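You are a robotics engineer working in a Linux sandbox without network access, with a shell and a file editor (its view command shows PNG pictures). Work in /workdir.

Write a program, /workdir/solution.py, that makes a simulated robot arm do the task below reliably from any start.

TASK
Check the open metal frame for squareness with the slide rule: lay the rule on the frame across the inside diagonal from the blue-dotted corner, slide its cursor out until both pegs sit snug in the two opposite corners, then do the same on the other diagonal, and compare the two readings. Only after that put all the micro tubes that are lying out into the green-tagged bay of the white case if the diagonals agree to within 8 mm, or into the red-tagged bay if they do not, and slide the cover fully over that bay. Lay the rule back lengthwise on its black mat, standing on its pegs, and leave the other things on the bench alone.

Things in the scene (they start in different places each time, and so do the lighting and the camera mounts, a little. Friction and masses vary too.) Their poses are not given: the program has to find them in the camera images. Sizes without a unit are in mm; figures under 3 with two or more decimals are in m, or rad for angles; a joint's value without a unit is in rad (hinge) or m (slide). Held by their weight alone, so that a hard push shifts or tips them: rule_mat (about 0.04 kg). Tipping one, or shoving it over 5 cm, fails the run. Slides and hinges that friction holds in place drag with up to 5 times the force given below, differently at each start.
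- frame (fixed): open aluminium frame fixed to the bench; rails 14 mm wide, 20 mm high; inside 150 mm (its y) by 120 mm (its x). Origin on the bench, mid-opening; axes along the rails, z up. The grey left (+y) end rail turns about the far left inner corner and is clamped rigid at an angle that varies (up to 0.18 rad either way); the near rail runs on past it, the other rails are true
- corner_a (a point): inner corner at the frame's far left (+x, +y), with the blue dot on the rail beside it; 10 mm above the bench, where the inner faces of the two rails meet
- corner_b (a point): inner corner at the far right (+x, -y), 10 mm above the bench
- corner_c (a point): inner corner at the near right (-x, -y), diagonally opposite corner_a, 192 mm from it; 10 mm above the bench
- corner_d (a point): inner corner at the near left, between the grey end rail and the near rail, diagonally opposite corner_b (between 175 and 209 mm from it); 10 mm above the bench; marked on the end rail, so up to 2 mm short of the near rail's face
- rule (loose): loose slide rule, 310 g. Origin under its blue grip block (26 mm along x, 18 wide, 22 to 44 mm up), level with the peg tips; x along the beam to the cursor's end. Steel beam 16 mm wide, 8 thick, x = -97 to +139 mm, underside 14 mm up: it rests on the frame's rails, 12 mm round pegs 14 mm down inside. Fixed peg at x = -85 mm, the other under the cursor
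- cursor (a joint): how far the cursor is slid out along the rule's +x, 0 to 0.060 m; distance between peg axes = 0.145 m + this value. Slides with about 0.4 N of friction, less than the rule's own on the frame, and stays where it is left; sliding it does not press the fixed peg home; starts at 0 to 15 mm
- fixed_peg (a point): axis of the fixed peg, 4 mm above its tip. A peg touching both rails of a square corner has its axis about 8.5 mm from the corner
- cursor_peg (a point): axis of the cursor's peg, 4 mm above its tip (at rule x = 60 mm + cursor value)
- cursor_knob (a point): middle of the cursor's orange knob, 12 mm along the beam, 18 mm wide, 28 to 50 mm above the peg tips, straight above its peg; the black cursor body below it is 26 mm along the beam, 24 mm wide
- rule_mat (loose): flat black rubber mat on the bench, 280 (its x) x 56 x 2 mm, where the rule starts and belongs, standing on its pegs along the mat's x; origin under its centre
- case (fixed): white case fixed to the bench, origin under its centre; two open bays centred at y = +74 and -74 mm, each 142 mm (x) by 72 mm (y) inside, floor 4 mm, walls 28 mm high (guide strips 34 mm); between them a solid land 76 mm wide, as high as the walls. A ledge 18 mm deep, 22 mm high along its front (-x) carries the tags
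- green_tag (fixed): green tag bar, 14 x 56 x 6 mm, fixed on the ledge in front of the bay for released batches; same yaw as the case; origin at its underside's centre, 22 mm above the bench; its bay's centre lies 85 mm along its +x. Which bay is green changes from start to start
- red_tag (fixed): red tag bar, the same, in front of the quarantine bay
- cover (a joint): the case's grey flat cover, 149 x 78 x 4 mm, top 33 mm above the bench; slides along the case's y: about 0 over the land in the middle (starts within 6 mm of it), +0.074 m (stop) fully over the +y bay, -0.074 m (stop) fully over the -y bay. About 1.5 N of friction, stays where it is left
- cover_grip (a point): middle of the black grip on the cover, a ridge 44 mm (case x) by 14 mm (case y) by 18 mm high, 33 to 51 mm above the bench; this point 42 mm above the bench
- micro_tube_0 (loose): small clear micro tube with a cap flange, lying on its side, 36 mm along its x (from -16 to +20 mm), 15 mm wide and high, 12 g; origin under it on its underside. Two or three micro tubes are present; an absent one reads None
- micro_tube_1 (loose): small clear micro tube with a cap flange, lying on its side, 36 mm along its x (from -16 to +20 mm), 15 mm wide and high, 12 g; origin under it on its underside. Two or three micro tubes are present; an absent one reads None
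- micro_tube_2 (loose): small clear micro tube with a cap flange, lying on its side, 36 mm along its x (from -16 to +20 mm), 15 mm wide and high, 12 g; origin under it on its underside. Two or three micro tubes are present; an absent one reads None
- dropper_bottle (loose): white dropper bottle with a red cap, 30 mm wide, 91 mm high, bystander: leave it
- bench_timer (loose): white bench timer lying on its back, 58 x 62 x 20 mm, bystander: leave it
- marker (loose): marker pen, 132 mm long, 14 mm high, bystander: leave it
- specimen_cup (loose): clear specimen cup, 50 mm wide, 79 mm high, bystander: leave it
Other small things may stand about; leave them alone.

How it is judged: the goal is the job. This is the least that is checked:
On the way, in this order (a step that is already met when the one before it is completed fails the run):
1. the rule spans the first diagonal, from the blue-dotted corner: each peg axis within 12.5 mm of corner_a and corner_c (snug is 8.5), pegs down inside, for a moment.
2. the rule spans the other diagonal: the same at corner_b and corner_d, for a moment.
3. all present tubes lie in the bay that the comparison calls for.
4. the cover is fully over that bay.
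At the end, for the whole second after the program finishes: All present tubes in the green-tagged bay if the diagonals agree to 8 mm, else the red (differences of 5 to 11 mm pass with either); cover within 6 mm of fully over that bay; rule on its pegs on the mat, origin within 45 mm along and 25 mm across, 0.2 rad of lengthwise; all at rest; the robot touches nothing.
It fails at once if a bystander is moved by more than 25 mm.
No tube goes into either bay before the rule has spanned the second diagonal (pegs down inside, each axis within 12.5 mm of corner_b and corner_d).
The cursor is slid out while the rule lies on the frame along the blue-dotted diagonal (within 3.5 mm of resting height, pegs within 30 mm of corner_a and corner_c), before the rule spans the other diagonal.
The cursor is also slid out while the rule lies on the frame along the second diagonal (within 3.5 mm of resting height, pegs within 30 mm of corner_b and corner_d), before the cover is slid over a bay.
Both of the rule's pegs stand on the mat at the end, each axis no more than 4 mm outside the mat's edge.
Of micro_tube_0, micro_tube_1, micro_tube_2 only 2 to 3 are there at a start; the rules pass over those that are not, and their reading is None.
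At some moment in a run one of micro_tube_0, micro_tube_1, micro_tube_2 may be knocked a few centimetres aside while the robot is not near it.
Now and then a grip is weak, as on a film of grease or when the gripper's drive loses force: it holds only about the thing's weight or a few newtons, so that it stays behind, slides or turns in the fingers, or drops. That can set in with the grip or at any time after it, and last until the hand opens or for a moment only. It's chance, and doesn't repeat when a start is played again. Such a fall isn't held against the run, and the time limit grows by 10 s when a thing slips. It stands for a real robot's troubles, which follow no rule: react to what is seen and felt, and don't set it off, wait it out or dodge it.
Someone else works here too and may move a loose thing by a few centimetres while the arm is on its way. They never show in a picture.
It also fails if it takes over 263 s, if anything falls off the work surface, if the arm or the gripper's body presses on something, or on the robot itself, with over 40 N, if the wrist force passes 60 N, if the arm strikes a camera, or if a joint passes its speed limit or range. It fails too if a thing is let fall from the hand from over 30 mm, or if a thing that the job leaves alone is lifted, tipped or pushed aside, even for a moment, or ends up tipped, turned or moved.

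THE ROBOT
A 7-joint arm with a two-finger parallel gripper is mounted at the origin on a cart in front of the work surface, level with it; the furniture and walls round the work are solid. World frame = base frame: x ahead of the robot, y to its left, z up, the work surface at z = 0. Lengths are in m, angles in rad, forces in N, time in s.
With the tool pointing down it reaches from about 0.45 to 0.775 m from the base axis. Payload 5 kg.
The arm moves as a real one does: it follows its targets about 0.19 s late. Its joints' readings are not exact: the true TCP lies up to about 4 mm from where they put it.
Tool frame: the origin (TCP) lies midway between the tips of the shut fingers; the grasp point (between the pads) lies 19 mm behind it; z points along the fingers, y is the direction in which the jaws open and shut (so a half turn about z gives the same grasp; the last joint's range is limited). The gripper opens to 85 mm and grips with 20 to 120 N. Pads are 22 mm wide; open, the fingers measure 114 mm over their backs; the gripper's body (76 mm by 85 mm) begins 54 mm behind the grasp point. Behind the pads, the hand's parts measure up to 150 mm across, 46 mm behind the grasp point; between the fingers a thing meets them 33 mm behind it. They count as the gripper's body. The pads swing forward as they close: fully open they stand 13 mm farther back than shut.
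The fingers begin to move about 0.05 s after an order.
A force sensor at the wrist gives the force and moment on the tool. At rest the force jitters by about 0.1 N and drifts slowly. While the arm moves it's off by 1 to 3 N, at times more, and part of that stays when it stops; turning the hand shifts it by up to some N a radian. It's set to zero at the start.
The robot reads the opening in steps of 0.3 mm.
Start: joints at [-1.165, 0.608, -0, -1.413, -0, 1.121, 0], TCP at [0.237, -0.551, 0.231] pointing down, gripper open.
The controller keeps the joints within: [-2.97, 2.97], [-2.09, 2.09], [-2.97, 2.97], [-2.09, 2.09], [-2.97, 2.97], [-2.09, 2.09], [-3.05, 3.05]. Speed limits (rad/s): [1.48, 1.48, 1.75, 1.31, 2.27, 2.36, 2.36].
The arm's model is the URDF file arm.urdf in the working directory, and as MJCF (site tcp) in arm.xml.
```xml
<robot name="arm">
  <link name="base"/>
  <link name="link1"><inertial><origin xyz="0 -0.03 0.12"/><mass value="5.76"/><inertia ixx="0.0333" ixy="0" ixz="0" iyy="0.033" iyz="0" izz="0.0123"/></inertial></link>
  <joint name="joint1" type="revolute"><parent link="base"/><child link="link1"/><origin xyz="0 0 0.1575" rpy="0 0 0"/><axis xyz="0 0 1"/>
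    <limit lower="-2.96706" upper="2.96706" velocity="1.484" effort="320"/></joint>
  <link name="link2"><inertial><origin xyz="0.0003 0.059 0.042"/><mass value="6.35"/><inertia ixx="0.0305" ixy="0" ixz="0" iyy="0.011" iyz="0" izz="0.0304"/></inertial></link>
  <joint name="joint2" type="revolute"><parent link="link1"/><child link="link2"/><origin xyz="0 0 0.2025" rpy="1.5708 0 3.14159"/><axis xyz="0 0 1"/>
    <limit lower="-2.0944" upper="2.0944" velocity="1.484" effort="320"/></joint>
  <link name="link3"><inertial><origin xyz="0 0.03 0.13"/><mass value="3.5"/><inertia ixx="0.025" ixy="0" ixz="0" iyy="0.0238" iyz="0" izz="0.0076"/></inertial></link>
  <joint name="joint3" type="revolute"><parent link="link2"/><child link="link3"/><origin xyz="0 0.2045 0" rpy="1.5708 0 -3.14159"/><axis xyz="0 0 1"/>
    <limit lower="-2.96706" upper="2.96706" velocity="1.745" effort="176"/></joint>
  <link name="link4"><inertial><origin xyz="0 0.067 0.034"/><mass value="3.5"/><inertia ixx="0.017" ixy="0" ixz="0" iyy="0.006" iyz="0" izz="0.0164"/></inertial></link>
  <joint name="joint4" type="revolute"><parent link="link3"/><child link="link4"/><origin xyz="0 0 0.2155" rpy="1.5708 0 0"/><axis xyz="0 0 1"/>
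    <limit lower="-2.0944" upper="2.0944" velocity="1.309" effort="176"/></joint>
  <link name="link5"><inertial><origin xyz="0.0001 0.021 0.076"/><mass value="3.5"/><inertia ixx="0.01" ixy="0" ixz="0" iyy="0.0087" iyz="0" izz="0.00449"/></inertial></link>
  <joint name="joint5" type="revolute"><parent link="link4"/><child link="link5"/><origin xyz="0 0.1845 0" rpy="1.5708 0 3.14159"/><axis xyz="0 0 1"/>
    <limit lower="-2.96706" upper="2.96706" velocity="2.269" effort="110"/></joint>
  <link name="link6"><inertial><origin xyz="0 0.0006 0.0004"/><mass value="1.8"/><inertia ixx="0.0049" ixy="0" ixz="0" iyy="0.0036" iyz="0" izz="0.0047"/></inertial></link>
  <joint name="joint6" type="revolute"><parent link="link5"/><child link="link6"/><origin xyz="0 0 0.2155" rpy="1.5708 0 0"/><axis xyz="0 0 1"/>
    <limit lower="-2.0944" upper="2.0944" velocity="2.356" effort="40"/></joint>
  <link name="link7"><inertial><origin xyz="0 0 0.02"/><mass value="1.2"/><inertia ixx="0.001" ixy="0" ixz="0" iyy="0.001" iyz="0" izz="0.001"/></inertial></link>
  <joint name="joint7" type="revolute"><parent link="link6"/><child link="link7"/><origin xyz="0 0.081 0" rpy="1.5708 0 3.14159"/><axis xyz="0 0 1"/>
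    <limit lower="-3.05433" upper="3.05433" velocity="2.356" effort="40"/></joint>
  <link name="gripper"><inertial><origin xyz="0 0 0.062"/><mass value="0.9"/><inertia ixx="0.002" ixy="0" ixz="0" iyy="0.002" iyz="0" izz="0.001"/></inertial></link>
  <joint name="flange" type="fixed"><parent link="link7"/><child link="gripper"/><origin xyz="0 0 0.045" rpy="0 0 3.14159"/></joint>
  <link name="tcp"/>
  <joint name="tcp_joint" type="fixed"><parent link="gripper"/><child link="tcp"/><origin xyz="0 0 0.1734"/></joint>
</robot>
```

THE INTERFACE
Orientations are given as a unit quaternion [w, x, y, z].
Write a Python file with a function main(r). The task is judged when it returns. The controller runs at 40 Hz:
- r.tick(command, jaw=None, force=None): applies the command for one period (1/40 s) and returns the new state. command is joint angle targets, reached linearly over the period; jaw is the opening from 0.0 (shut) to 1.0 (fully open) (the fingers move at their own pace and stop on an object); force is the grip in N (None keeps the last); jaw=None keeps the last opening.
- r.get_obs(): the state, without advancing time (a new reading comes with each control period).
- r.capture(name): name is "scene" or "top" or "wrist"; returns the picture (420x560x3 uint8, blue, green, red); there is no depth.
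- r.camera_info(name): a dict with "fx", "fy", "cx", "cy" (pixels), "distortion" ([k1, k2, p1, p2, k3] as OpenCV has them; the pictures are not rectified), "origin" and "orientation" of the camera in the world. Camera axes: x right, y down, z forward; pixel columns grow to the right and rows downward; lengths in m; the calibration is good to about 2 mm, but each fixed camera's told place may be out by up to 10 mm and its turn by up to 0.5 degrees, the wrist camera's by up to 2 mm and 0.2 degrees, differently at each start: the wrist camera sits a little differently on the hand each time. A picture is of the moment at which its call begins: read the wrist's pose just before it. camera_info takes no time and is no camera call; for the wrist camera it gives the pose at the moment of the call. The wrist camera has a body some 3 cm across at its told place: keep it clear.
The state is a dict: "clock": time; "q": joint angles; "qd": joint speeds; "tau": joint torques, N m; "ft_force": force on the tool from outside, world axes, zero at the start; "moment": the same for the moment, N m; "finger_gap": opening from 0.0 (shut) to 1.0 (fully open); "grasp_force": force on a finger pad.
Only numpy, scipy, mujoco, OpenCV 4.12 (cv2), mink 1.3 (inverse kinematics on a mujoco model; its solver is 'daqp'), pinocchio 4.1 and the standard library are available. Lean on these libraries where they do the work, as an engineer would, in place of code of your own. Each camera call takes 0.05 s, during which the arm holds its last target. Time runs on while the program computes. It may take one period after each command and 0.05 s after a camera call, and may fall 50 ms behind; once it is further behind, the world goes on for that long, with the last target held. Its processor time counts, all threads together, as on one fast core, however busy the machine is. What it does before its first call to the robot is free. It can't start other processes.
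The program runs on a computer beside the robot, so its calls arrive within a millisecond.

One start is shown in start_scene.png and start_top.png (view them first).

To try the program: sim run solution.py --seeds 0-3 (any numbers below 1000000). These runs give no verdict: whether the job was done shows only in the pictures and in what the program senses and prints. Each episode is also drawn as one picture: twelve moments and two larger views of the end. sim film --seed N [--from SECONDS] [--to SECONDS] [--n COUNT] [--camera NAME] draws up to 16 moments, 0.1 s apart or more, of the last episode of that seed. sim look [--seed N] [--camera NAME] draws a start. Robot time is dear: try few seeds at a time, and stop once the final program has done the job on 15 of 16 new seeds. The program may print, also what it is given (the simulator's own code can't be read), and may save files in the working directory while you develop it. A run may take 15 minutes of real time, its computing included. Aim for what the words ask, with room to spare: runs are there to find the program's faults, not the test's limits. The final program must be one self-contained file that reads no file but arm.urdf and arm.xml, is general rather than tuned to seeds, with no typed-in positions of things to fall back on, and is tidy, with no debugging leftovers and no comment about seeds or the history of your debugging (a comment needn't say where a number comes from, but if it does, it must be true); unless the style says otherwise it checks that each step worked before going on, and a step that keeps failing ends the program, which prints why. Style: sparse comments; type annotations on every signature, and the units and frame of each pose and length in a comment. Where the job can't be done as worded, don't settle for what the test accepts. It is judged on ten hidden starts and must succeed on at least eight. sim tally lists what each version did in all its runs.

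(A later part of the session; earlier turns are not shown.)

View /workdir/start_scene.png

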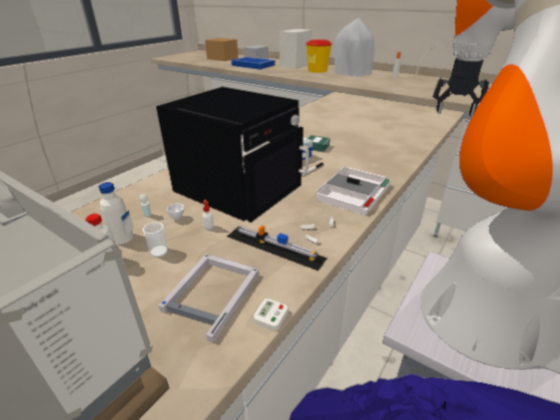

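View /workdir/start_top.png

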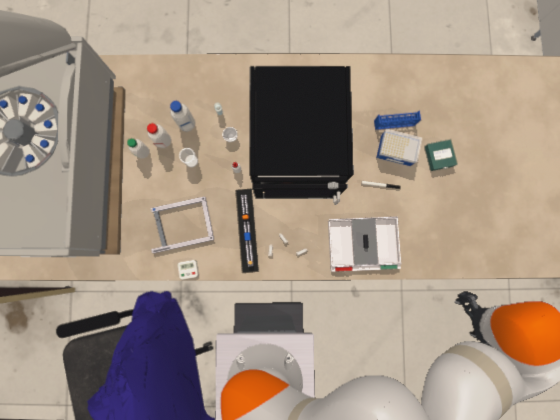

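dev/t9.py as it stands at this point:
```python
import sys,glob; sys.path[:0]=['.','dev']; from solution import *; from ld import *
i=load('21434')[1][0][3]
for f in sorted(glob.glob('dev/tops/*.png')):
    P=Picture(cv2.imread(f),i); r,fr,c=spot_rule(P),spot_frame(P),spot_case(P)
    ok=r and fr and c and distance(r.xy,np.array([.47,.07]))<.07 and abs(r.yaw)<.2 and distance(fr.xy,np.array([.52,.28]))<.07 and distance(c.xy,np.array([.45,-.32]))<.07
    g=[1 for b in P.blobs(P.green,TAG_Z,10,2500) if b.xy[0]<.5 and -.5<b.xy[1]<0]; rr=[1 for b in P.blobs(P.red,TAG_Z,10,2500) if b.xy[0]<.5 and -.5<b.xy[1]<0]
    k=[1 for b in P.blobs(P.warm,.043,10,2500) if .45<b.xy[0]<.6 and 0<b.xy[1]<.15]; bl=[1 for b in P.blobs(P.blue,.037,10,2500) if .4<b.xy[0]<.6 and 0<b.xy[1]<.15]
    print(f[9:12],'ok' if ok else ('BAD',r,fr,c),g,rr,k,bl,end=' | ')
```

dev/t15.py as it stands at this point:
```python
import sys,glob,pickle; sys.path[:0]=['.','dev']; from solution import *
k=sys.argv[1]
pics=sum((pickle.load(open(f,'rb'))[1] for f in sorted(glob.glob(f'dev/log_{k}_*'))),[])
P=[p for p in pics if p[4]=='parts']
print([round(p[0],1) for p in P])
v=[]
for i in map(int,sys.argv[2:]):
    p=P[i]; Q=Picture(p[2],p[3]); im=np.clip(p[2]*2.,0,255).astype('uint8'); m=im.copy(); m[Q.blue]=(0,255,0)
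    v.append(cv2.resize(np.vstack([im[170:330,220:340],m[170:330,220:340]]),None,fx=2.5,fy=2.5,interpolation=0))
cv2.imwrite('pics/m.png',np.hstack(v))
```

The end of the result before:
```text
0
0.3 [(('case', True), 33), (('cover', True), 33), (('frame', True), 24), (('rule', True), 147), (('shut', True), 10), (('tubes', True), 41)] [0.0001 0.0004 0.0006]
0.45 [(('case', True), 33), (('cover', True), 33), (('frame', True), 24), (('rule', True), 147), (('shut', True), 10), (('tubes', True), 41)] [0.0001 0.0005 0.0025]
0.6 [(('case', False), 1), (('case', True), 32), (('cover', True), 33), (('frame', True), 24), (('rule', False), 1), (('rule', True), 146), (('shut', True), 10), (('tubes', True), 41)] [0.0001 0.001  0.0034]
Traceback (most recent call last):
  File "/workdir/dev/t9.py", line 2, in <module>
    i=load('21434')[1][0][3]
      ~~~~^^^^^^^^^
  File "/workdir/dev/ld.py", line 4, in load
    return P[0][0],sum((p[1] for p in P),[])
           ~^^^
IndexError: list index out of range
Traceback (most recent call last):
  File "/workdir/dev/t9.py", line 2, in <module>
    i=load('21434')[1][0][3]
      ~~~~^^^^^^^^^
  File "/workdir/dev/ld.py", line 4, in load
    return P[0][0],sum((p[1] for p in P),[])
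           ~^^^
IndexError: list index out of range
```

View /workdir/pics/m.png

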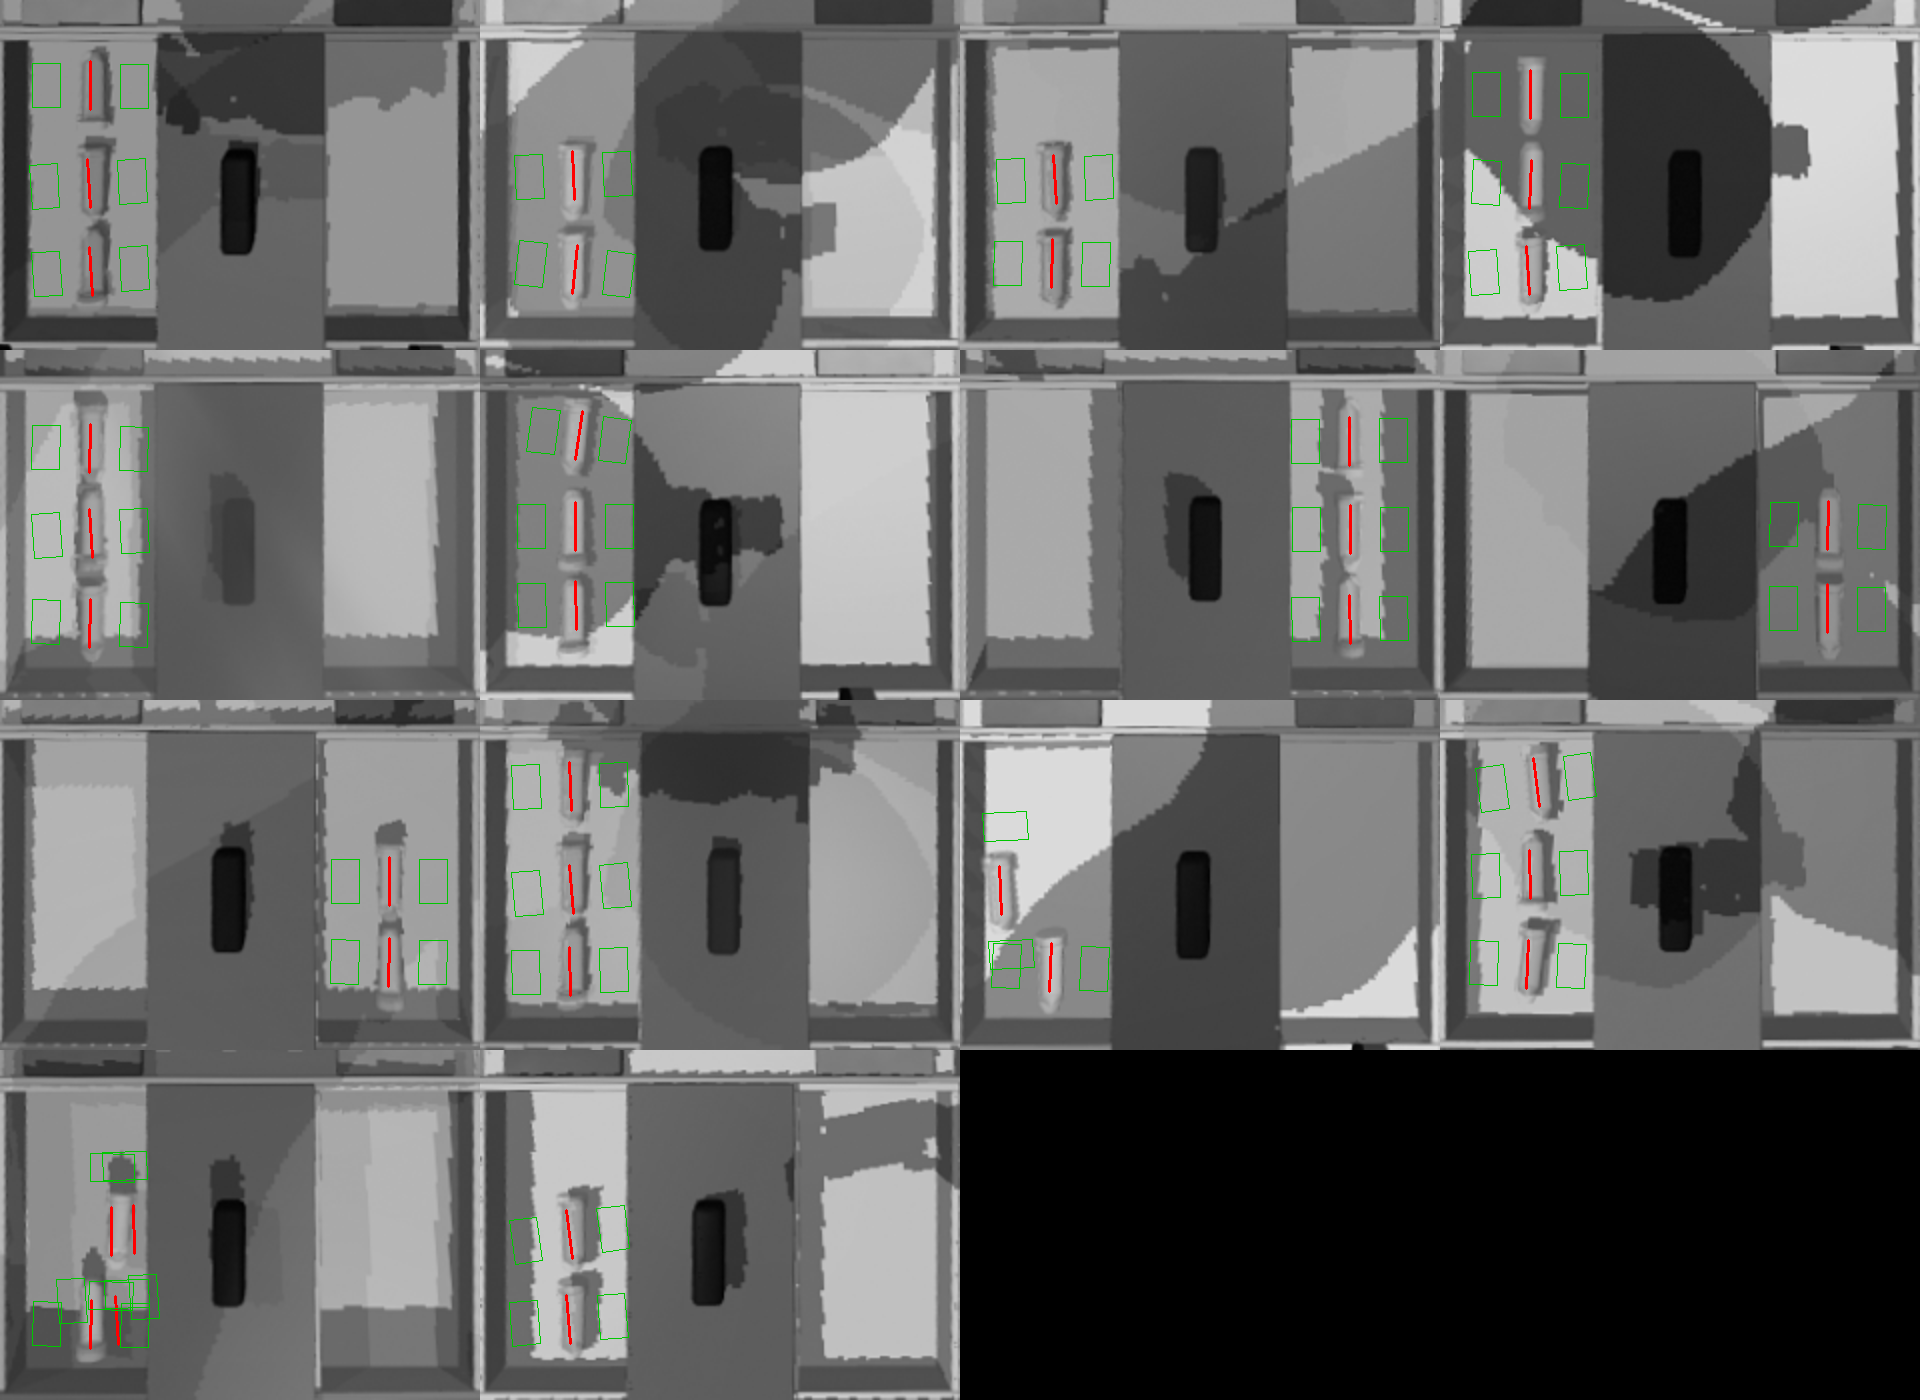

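```bash
cd /workdir && sed -i "s#^i=load.*#import pickle; i=pickle.load(open('dev/old/log_21434_0.pkl','rb'))[1][0][3]#" dev/t9.py && python dev/t9.py | tr '|' '\n' > /tmp/t9; grep -c " ok " /tmp/t9; grep BAD /tmp/t9 | cut -c1-300; awk 'length>120' solution.py; sim run solution.py --seeds 400-403 2>&1 | grep -v drawn
```

```bash
cd /workdir && sim run solution.py --seeds 404-407 2>&1 | grep -v drawn
```

```text
77
 111 ('BAD', Rule(xy=array([0.43722365, 0.01860607]), z=0.002, yaw=0.09996374689352394, cursor=0.0050870367911469705, pitch=0.0, roll=0.0), Frame(xy=array([0.47836046, 0.21981277]), z=0.0, yaw=0.08546787695383906, skew=-0.1564502818028788), Case(xy=array([ 0.4283614 , -0.36439401]), z=0.0, yaw=0.142
 134 ('BAD', Rule(xy=array([0.43312604, 0.02580888]), z=0.002, yaw=-0.06611590996433443, cursor=0.0053488844207287, pitch=0.0, roll=0.0), Frame(xy=array([0.52004109, 0.23875048]), z=0.0, yaw=0.12816000956861107, skew=-0.04140845685911465), Case(xy=array([ 0.41070714, -0.37986486]), z=0.0, yaw=-0.114
 177 ('BAD', Rule(xy=array([0.44996029, 0.05560795]), z=0.002, yaw=-0.05667789973939357, cursor=0.005131564360355778, pitch=0.0, roll=0.0), Frame(xy=array([0.51295915, 0.25151583]), z=0.0, yaw=0.01870613509620056, skew=-0.1400431584832087), None) [] [1] [1] [1] 
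seed 400: ran (175.61 s, 0.23 s of it while the program computed)
  peaks (forces smoothed over 0.04 s; joint_speed as a share of its limit): {'wrist_N': 21.59, 'joint_speed': 0.69}; upsets: ['micro_tube_0 knocked at 52.4 s']
  printed:
    the rule reads 175.1 and 179.5 mm: green bay
    at 151 s, trying to put the rule back: the grip has gone weak
    done
seed 401: ran (153.7 s, 0.07 s of it while the program computed)
  peaks (forces smoothed over 0.04 s; joint_speed as a share of its limit): {'wrist_N': 18.44, 'joint_speed': 0.69}; upsets: ['micro_tube_1 was moved 19 mm at 2.2 s']
  printed:
    the rule reads 174.3 and 164.3 mm: red bay
    done
seed 402: ran (177.66 s, 0.13 s of it while the program computed)
  peaks (forces smoothed over 0.04 s; joint_speed as a share of its limit): {'wrist_N': 16.48, 'joint_speed': 0.71}; upsets: ['micro_tube_0 was moved 20 mm at 1.7 s']
  printed:
    the rule reads 174.6 and 167.3 mm: green bay
    done
seed 403: ran (153.28 s, 0.06 s of it while the program computed)
  peaks (forces smoothed over 0.04 s; joint_speed as a share of its limit): {'wrist_N': 16.09, 'joint_speed': 0.69}; upsets: ['micro_tube_0 was moved 28 mm at 1.9 s', 'micro_tube_0 knocked at 7.3 s']
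  printed:
    the rule reads 174.1 and 162.7 mm: red bay
    done
4 run
```

```text
seed 404: ran (179.21 s, 0.18 s of it while the program computed)
  peaks (forces smoothed over 0.04 s; joint_speed as a share of its limit): {'wrist_N': 17.49, 'joint_speed': 0.69}; upsets: ['micro_tube_0 was moved 27 mm at 2.1 s', 'micro_tube_1 knocked at 55.9 s']
  printed:
    the rule reads 175.2 and 176.0 mm: green bay
    done
seed 405: ran (179.3 s, 0.07 s of it while the program computed)
  peaks (forces smoothed over 0.04 s; joint_speed as a share of its limit): {'wrist_N': 20.28, 'joint_speed': 0.69}; upsets: ['micro_tube_2 knocked at 53.6 s']
  printed:
    the rule reads 175.3 and 173.8 mm: green bay
    at 112 s, trying to file the tubes: the grip slipped
    done
seed 406: ran (172.71 s, 0.13 s of it while the program computed)
  peaks (forces smoothed over 0.04 s; joint_speed as a share of its limit): {'wrist_N': 16.49, 'joint_speed': 0.73}; upsets: ['micro_tube_1 knocked at 21.7 s']
  printed:
    the rule reads 174.3 and 162.5 mm: red bay
    at 148 s, trying to put the rule back: the grip has gone weak
    done
seed 407: ran (175.27 s, 0.07 s of it while the program computed)
  peaks (forces smoothed over 0.04 s; joint_speed as a share of its limit): {'wrist_N': 20.91, 'joint_speed': 0.73}; upsets: ['micro_tube_1 knocked at 41.6 s']
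  printed:
    at 70 s, trying to measure the other diagonal: the rule has shifted in the hand
    the rule reads 174.5 and 164.0 mm: red bay
    done
4 run
```

```bash
cd /workdir && sim run solution.py --seeds 408-411 2>&1 | grep -v drawn
```

```bash
cd /workdir && sim run solution.py --seeds 412-415 2>&1 | grep -v drawn; sim tally | tail -6; python - <<'EOF'
import cv2,glob,numpy as np
v=[]
for s in range(400,416):
    im=cv2.imread(sorted(glob.glob(f'pics/film_*_{s}.png'))[-1])
    t=np.hstack([cv2.resize(im[690:1030,200:340],(100,240)),cv2.resize(im[830:1000,750:1080],(466,240))])
    cv2.putText(t,str(s),(105,20),0,.7,(0,255,255),2); v.append(t)
cv2.imwrite('pics/m.png',np.vstack([np.hstack(v[i:i+3]+[v[0]*0]*(3-len(v[i:i+3]))) for i in range(0,16,3)]))
EOF
```

View /workdir/pics/m.png

```text
seed 408: ran (165.55 s, 0.07 s of it while the program computed)
  peaks (forces smoothed over 0.04 s; joint_speed as a share of its limit): {'wrist_N': 20.74, 'joint_speed': 0.69}; upsets: ['micro_tube_0 was moved 26 mm at 1.4 s', 'micro_tube_0 knocked at 32.2 s']
  printed:
    the rule reads 174.5 and 170.0 mm: green bay
    done
seed 409: ran (155.34 s, 0.07 s of it while the program computed)
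  peaks (forces smoothed over 0.04 s; joint_speed as a share of its limit): {'wrist_N': 21.18, 'joint_speed': 0.7}
  printed:
    the rule reads 174.2 and 159.5 mm: red bay
    done
seed 410: ran (174.02 s, 0.07 s of it while the program computed)
  peaks (forces smoothed over 0.04 s; joint_speed as a share of its limit): {'wrist_N': 22.2, 'joint_speed': 0.69}; upsets: ['micro_tube_1 knocked at 53.3 s']
  printed:
    at 57 s, trying to measure the other diagonal: the grip has gone weak
    the rule reads 175.2 and 177.7 mm: green bay
    done
seed 411: ran (184.79 s, 0.17 s of it while the program computed)
  peaks (forces smoothed over 0.04 s; joint_speed as a share of its limit): {'wrist_N': 15.99, 'joint_speed': 0.69}; upsets: ['micro_tube_0 was moved 29 mm at 2.0 s', 'micro_tube_1 knocked at 15.0 s']
  printed:
    the rule reads 174.5 and 159.3 mm: red bay
    at 127 s, trying to file the tubes: the grip slipped
    done
4 run
```

```text
seed 412: ran (162.77 s, 0.07 s of it while the program computed)
  peaks (forces smoothed over 0.04 s; joint_speed as a share of its limit): {'wrist_N': 15.32, 'joint_speed': 0.68}; upsets: ['micro_tube_2 knocked at 14.1 s']
  printed:
    the rule reads 175.5 and 191.1 mm: red bay
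    done
seed 413: ran (197.54 s, 0.12 s of it while the program computed)
  peaks (forces smoothed over 0.04 s; joint_speed as a share of its limit): {'wrist_N': 16.79, 'joint_speed': 0.71}; upsets: ['micro_tube_0 was moved 29 mm at 1.9 s']
  printed:
    the rule reads 176.1 and 185.8 mm: red bay
    at 114 s, trying to file the tubes: the grip slipped
    done
seed 414: ran (175.51 s, 0.13 s of it while the program computed)
  peaks (forces smoothed over 0.04 s; joint_speed as a share of its limit): {'wrist_N': 20.39, 'joint_speed': 0.69}; upsets: ['micro_tube_1 knocked at 36.8 s']
  printed:
    the rule reads 175.2 and 172.2 mm: green bay
    at 151 s, trying to put the rule back: the grip has gone weak
    done
seed 415: ran (155.34 s, 0.07 s of it while the program computed)
  peaks (forces smoothed over 0.04 s; joint_speed as a share of its limit): {'wrist_N': 20.0, 'joint_speed': 0.68}; upsets: ['micro_tube_2 knocked at 27.2 s']
  printed:
    the rule reads 174.3 and 162.5 mm: red bay
    done
4 run
version 12, solution.py: 4 runs, on seeds 200-203; peak wrist force 23 N, highest fall 2 mm, largest shift of a thing to be left alone 0 mm
version 13, dev/hc.py: 1 runs, on seeds 203; peak wrist force 14 N, highest fall 0 mm, largest shift of a thing to be left alone 0 mm
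version 14, solution.py: 16 runs, on seeds 204-219; peak wrist force 28 N, highest fall 4 mm, largest shift of a thing to be left alone 0 mm
version 15, dev/hd.py: 2 runs, on seeds 212,215; peak wrist force 25 N, highest fall 0 mm, largest shift of a thing to be left alone 0 mm
version 16, solution.py: 8 runs, on seeds 300-307; peak wrist force 26 N, highest fall 3 mm, largest shift of a thing to be left alone 0 mm
version 17, solution.py as it stands: 16 runs, on seeds 400-415; peak wrist force 22 N, highest fall 31 mm, largest shift of a thing to be left alone 0 mm
```

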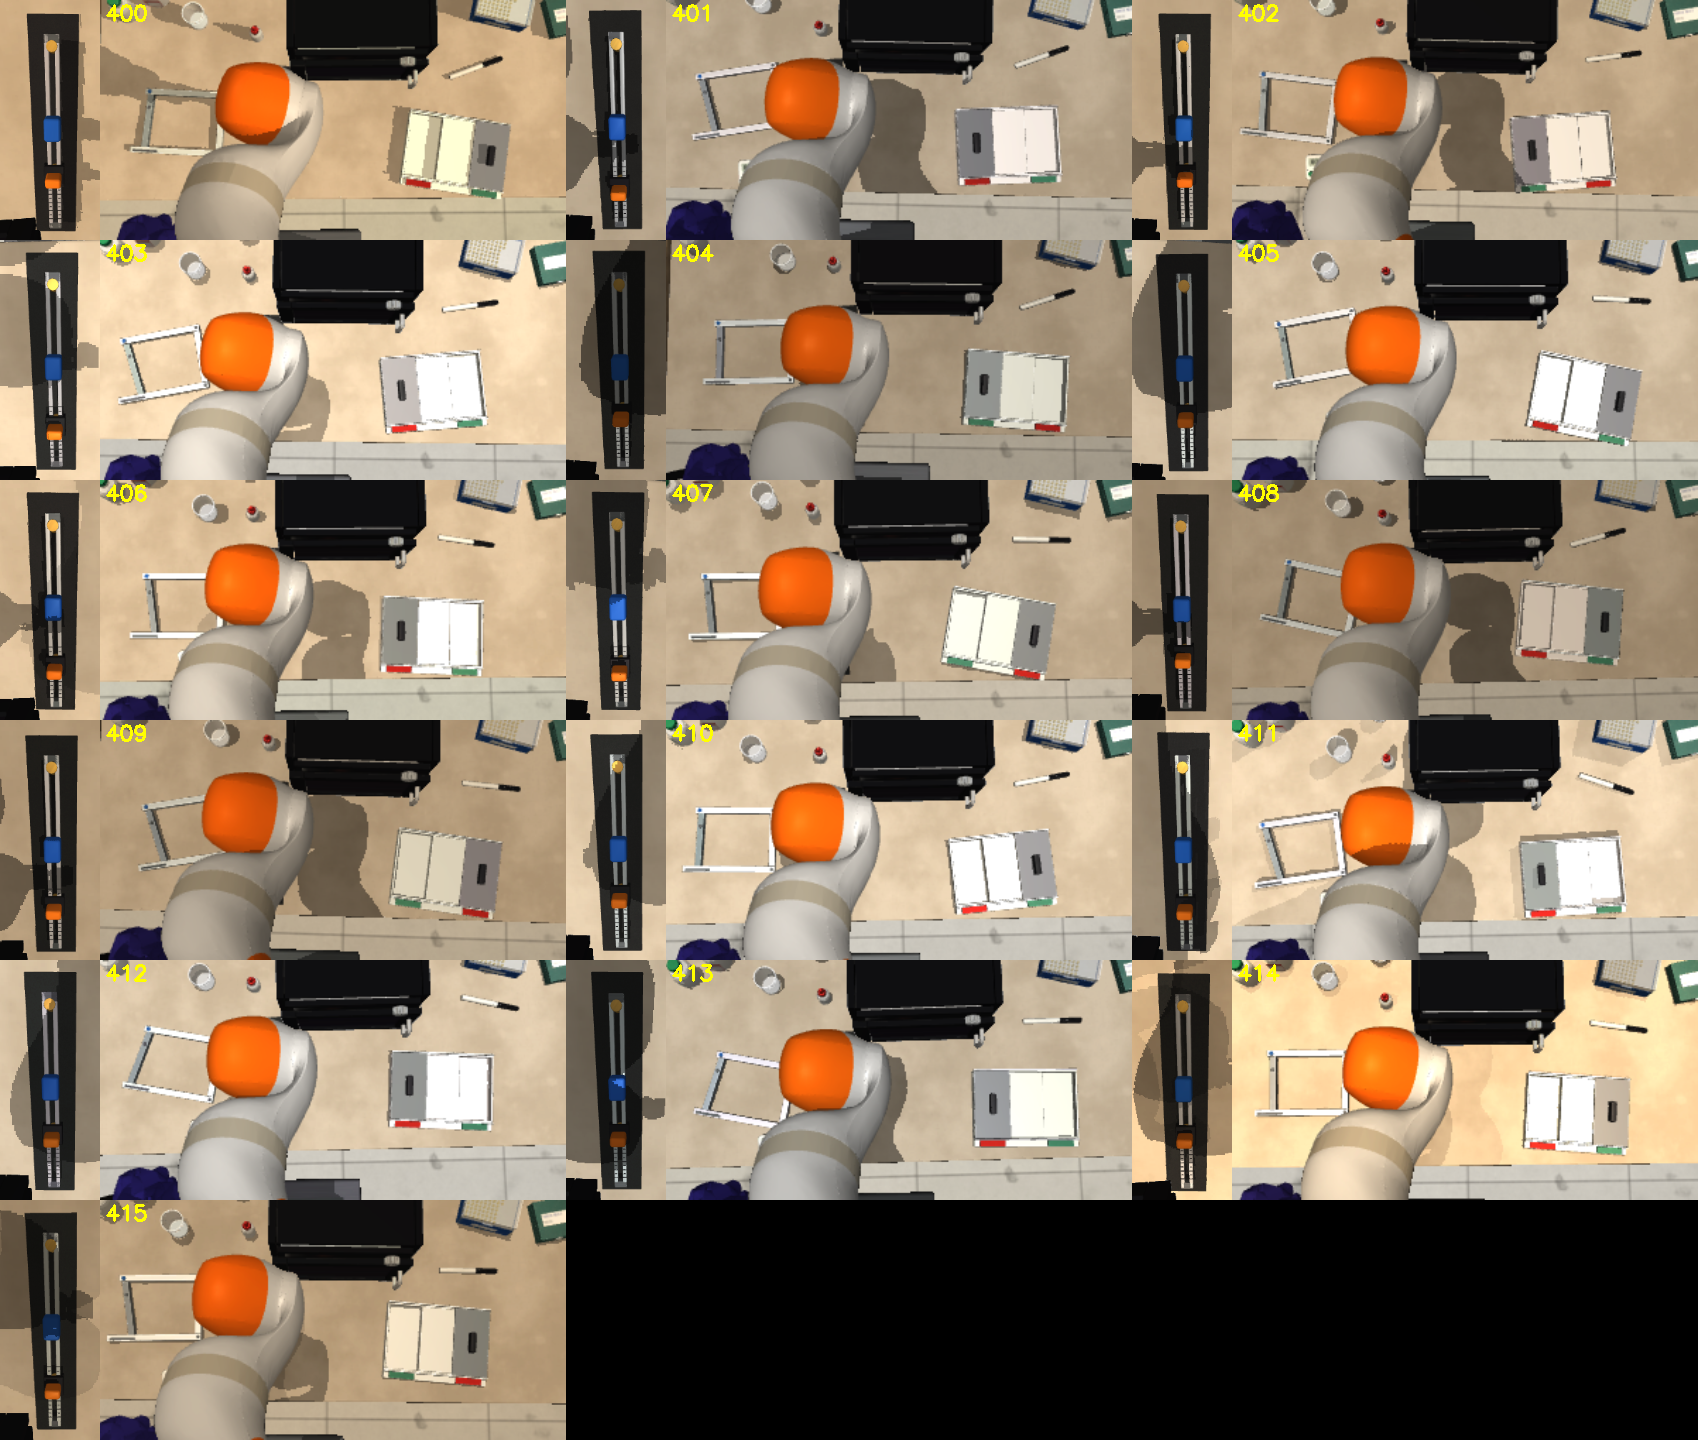

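```bash
cd /workdir && sim tally | tail -2; sim tally --help 2>&1 | head; sim film --seed 405 --from 106 --to 112 --n 16 --camera wrist; sim film --seed 411 --from 121 --to 127 --n 16 --camera wrist; sim film --seed 413 --from 108 --to 114 --n 16 --camera wrist
```

```text
version 16, solution.py: 8 runs, on seeds 300-307; peak wrist force 26 N, highest fall 3 mm, largest shift of a thing to be left alone 0 mm
version 17, solution.py as it stands: 16 runs, on seeds 400-415; peak wrist force 22 N, highest fall 31 mm, largest shift of a thing to be left alone 0 mm
usage: sim tally [-h] [program]

positional arguments:
  program

options:
  -h, --help  show this help message and exit
picture: /workdir/pics/part_4_405.png
picture: /workdir/pics/part_5_411.png
picture: /workdir/pics/part_6_413.png
```

View /workdir/pics/part_4_405.png

View /workdir/pics/part_5_411.png

View /workdir/pics/part_6_413.png

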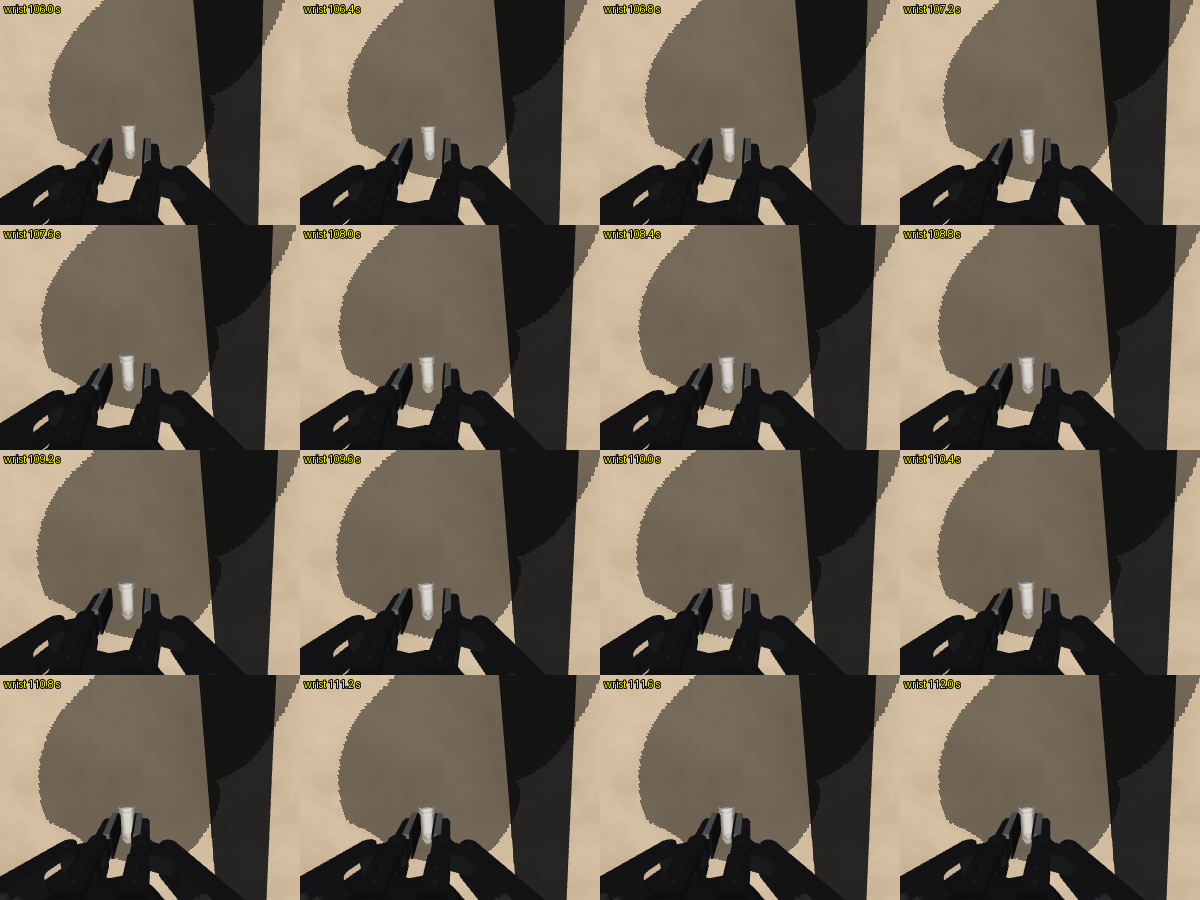

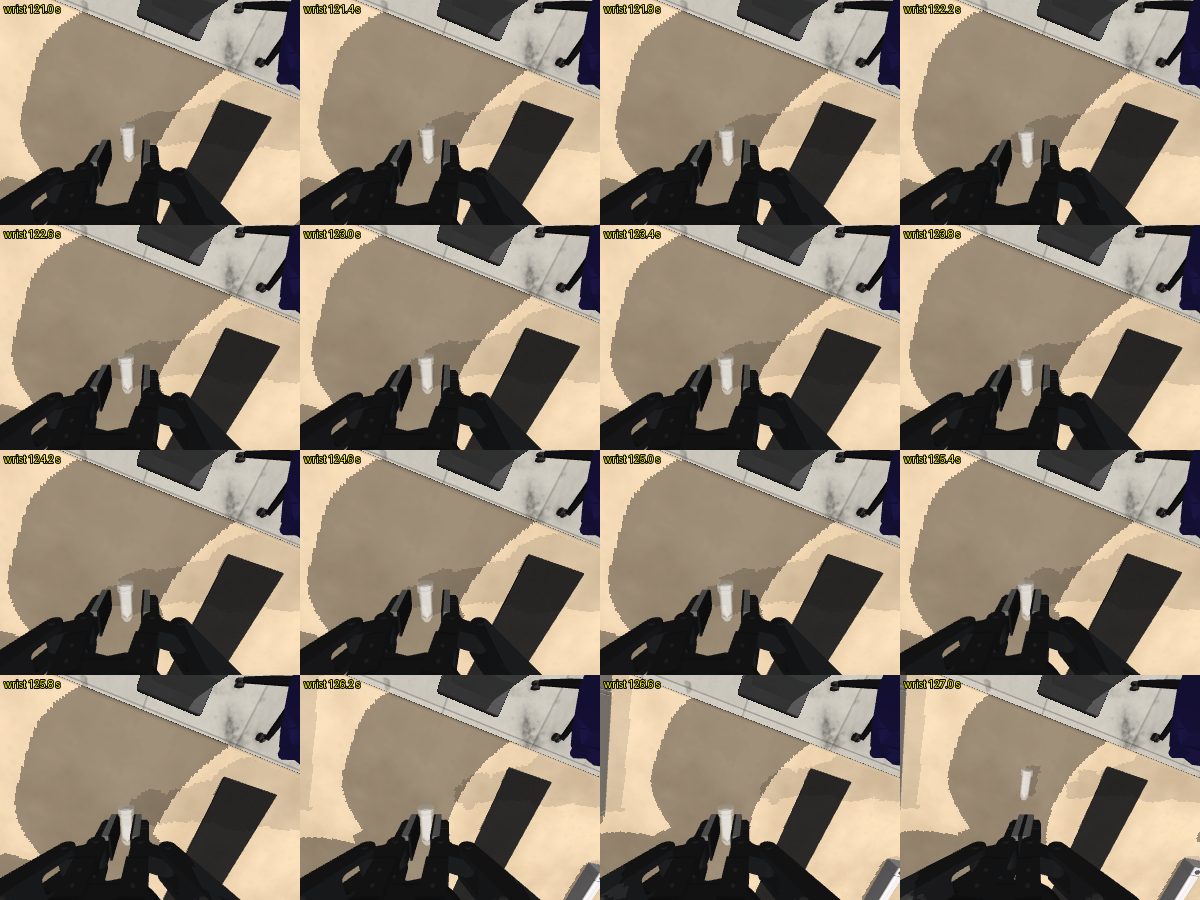

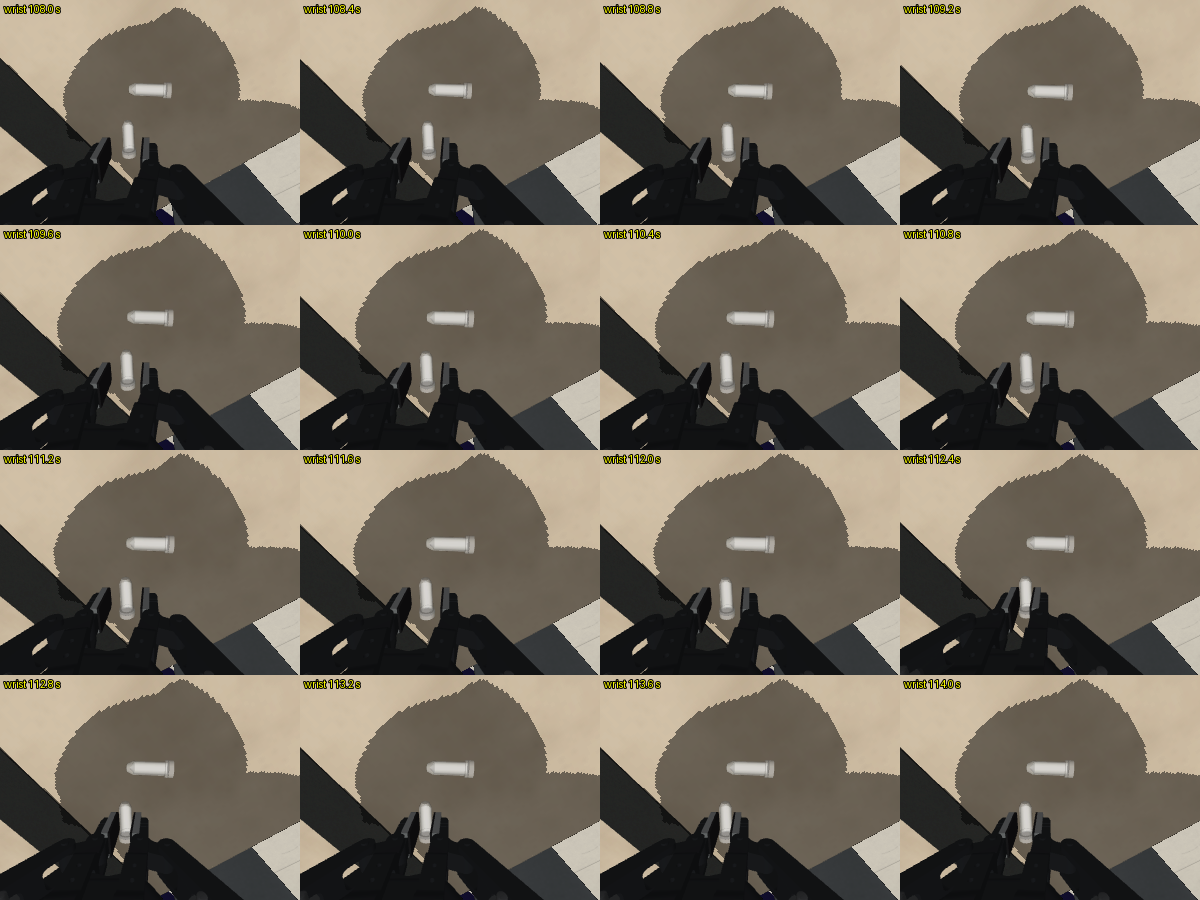

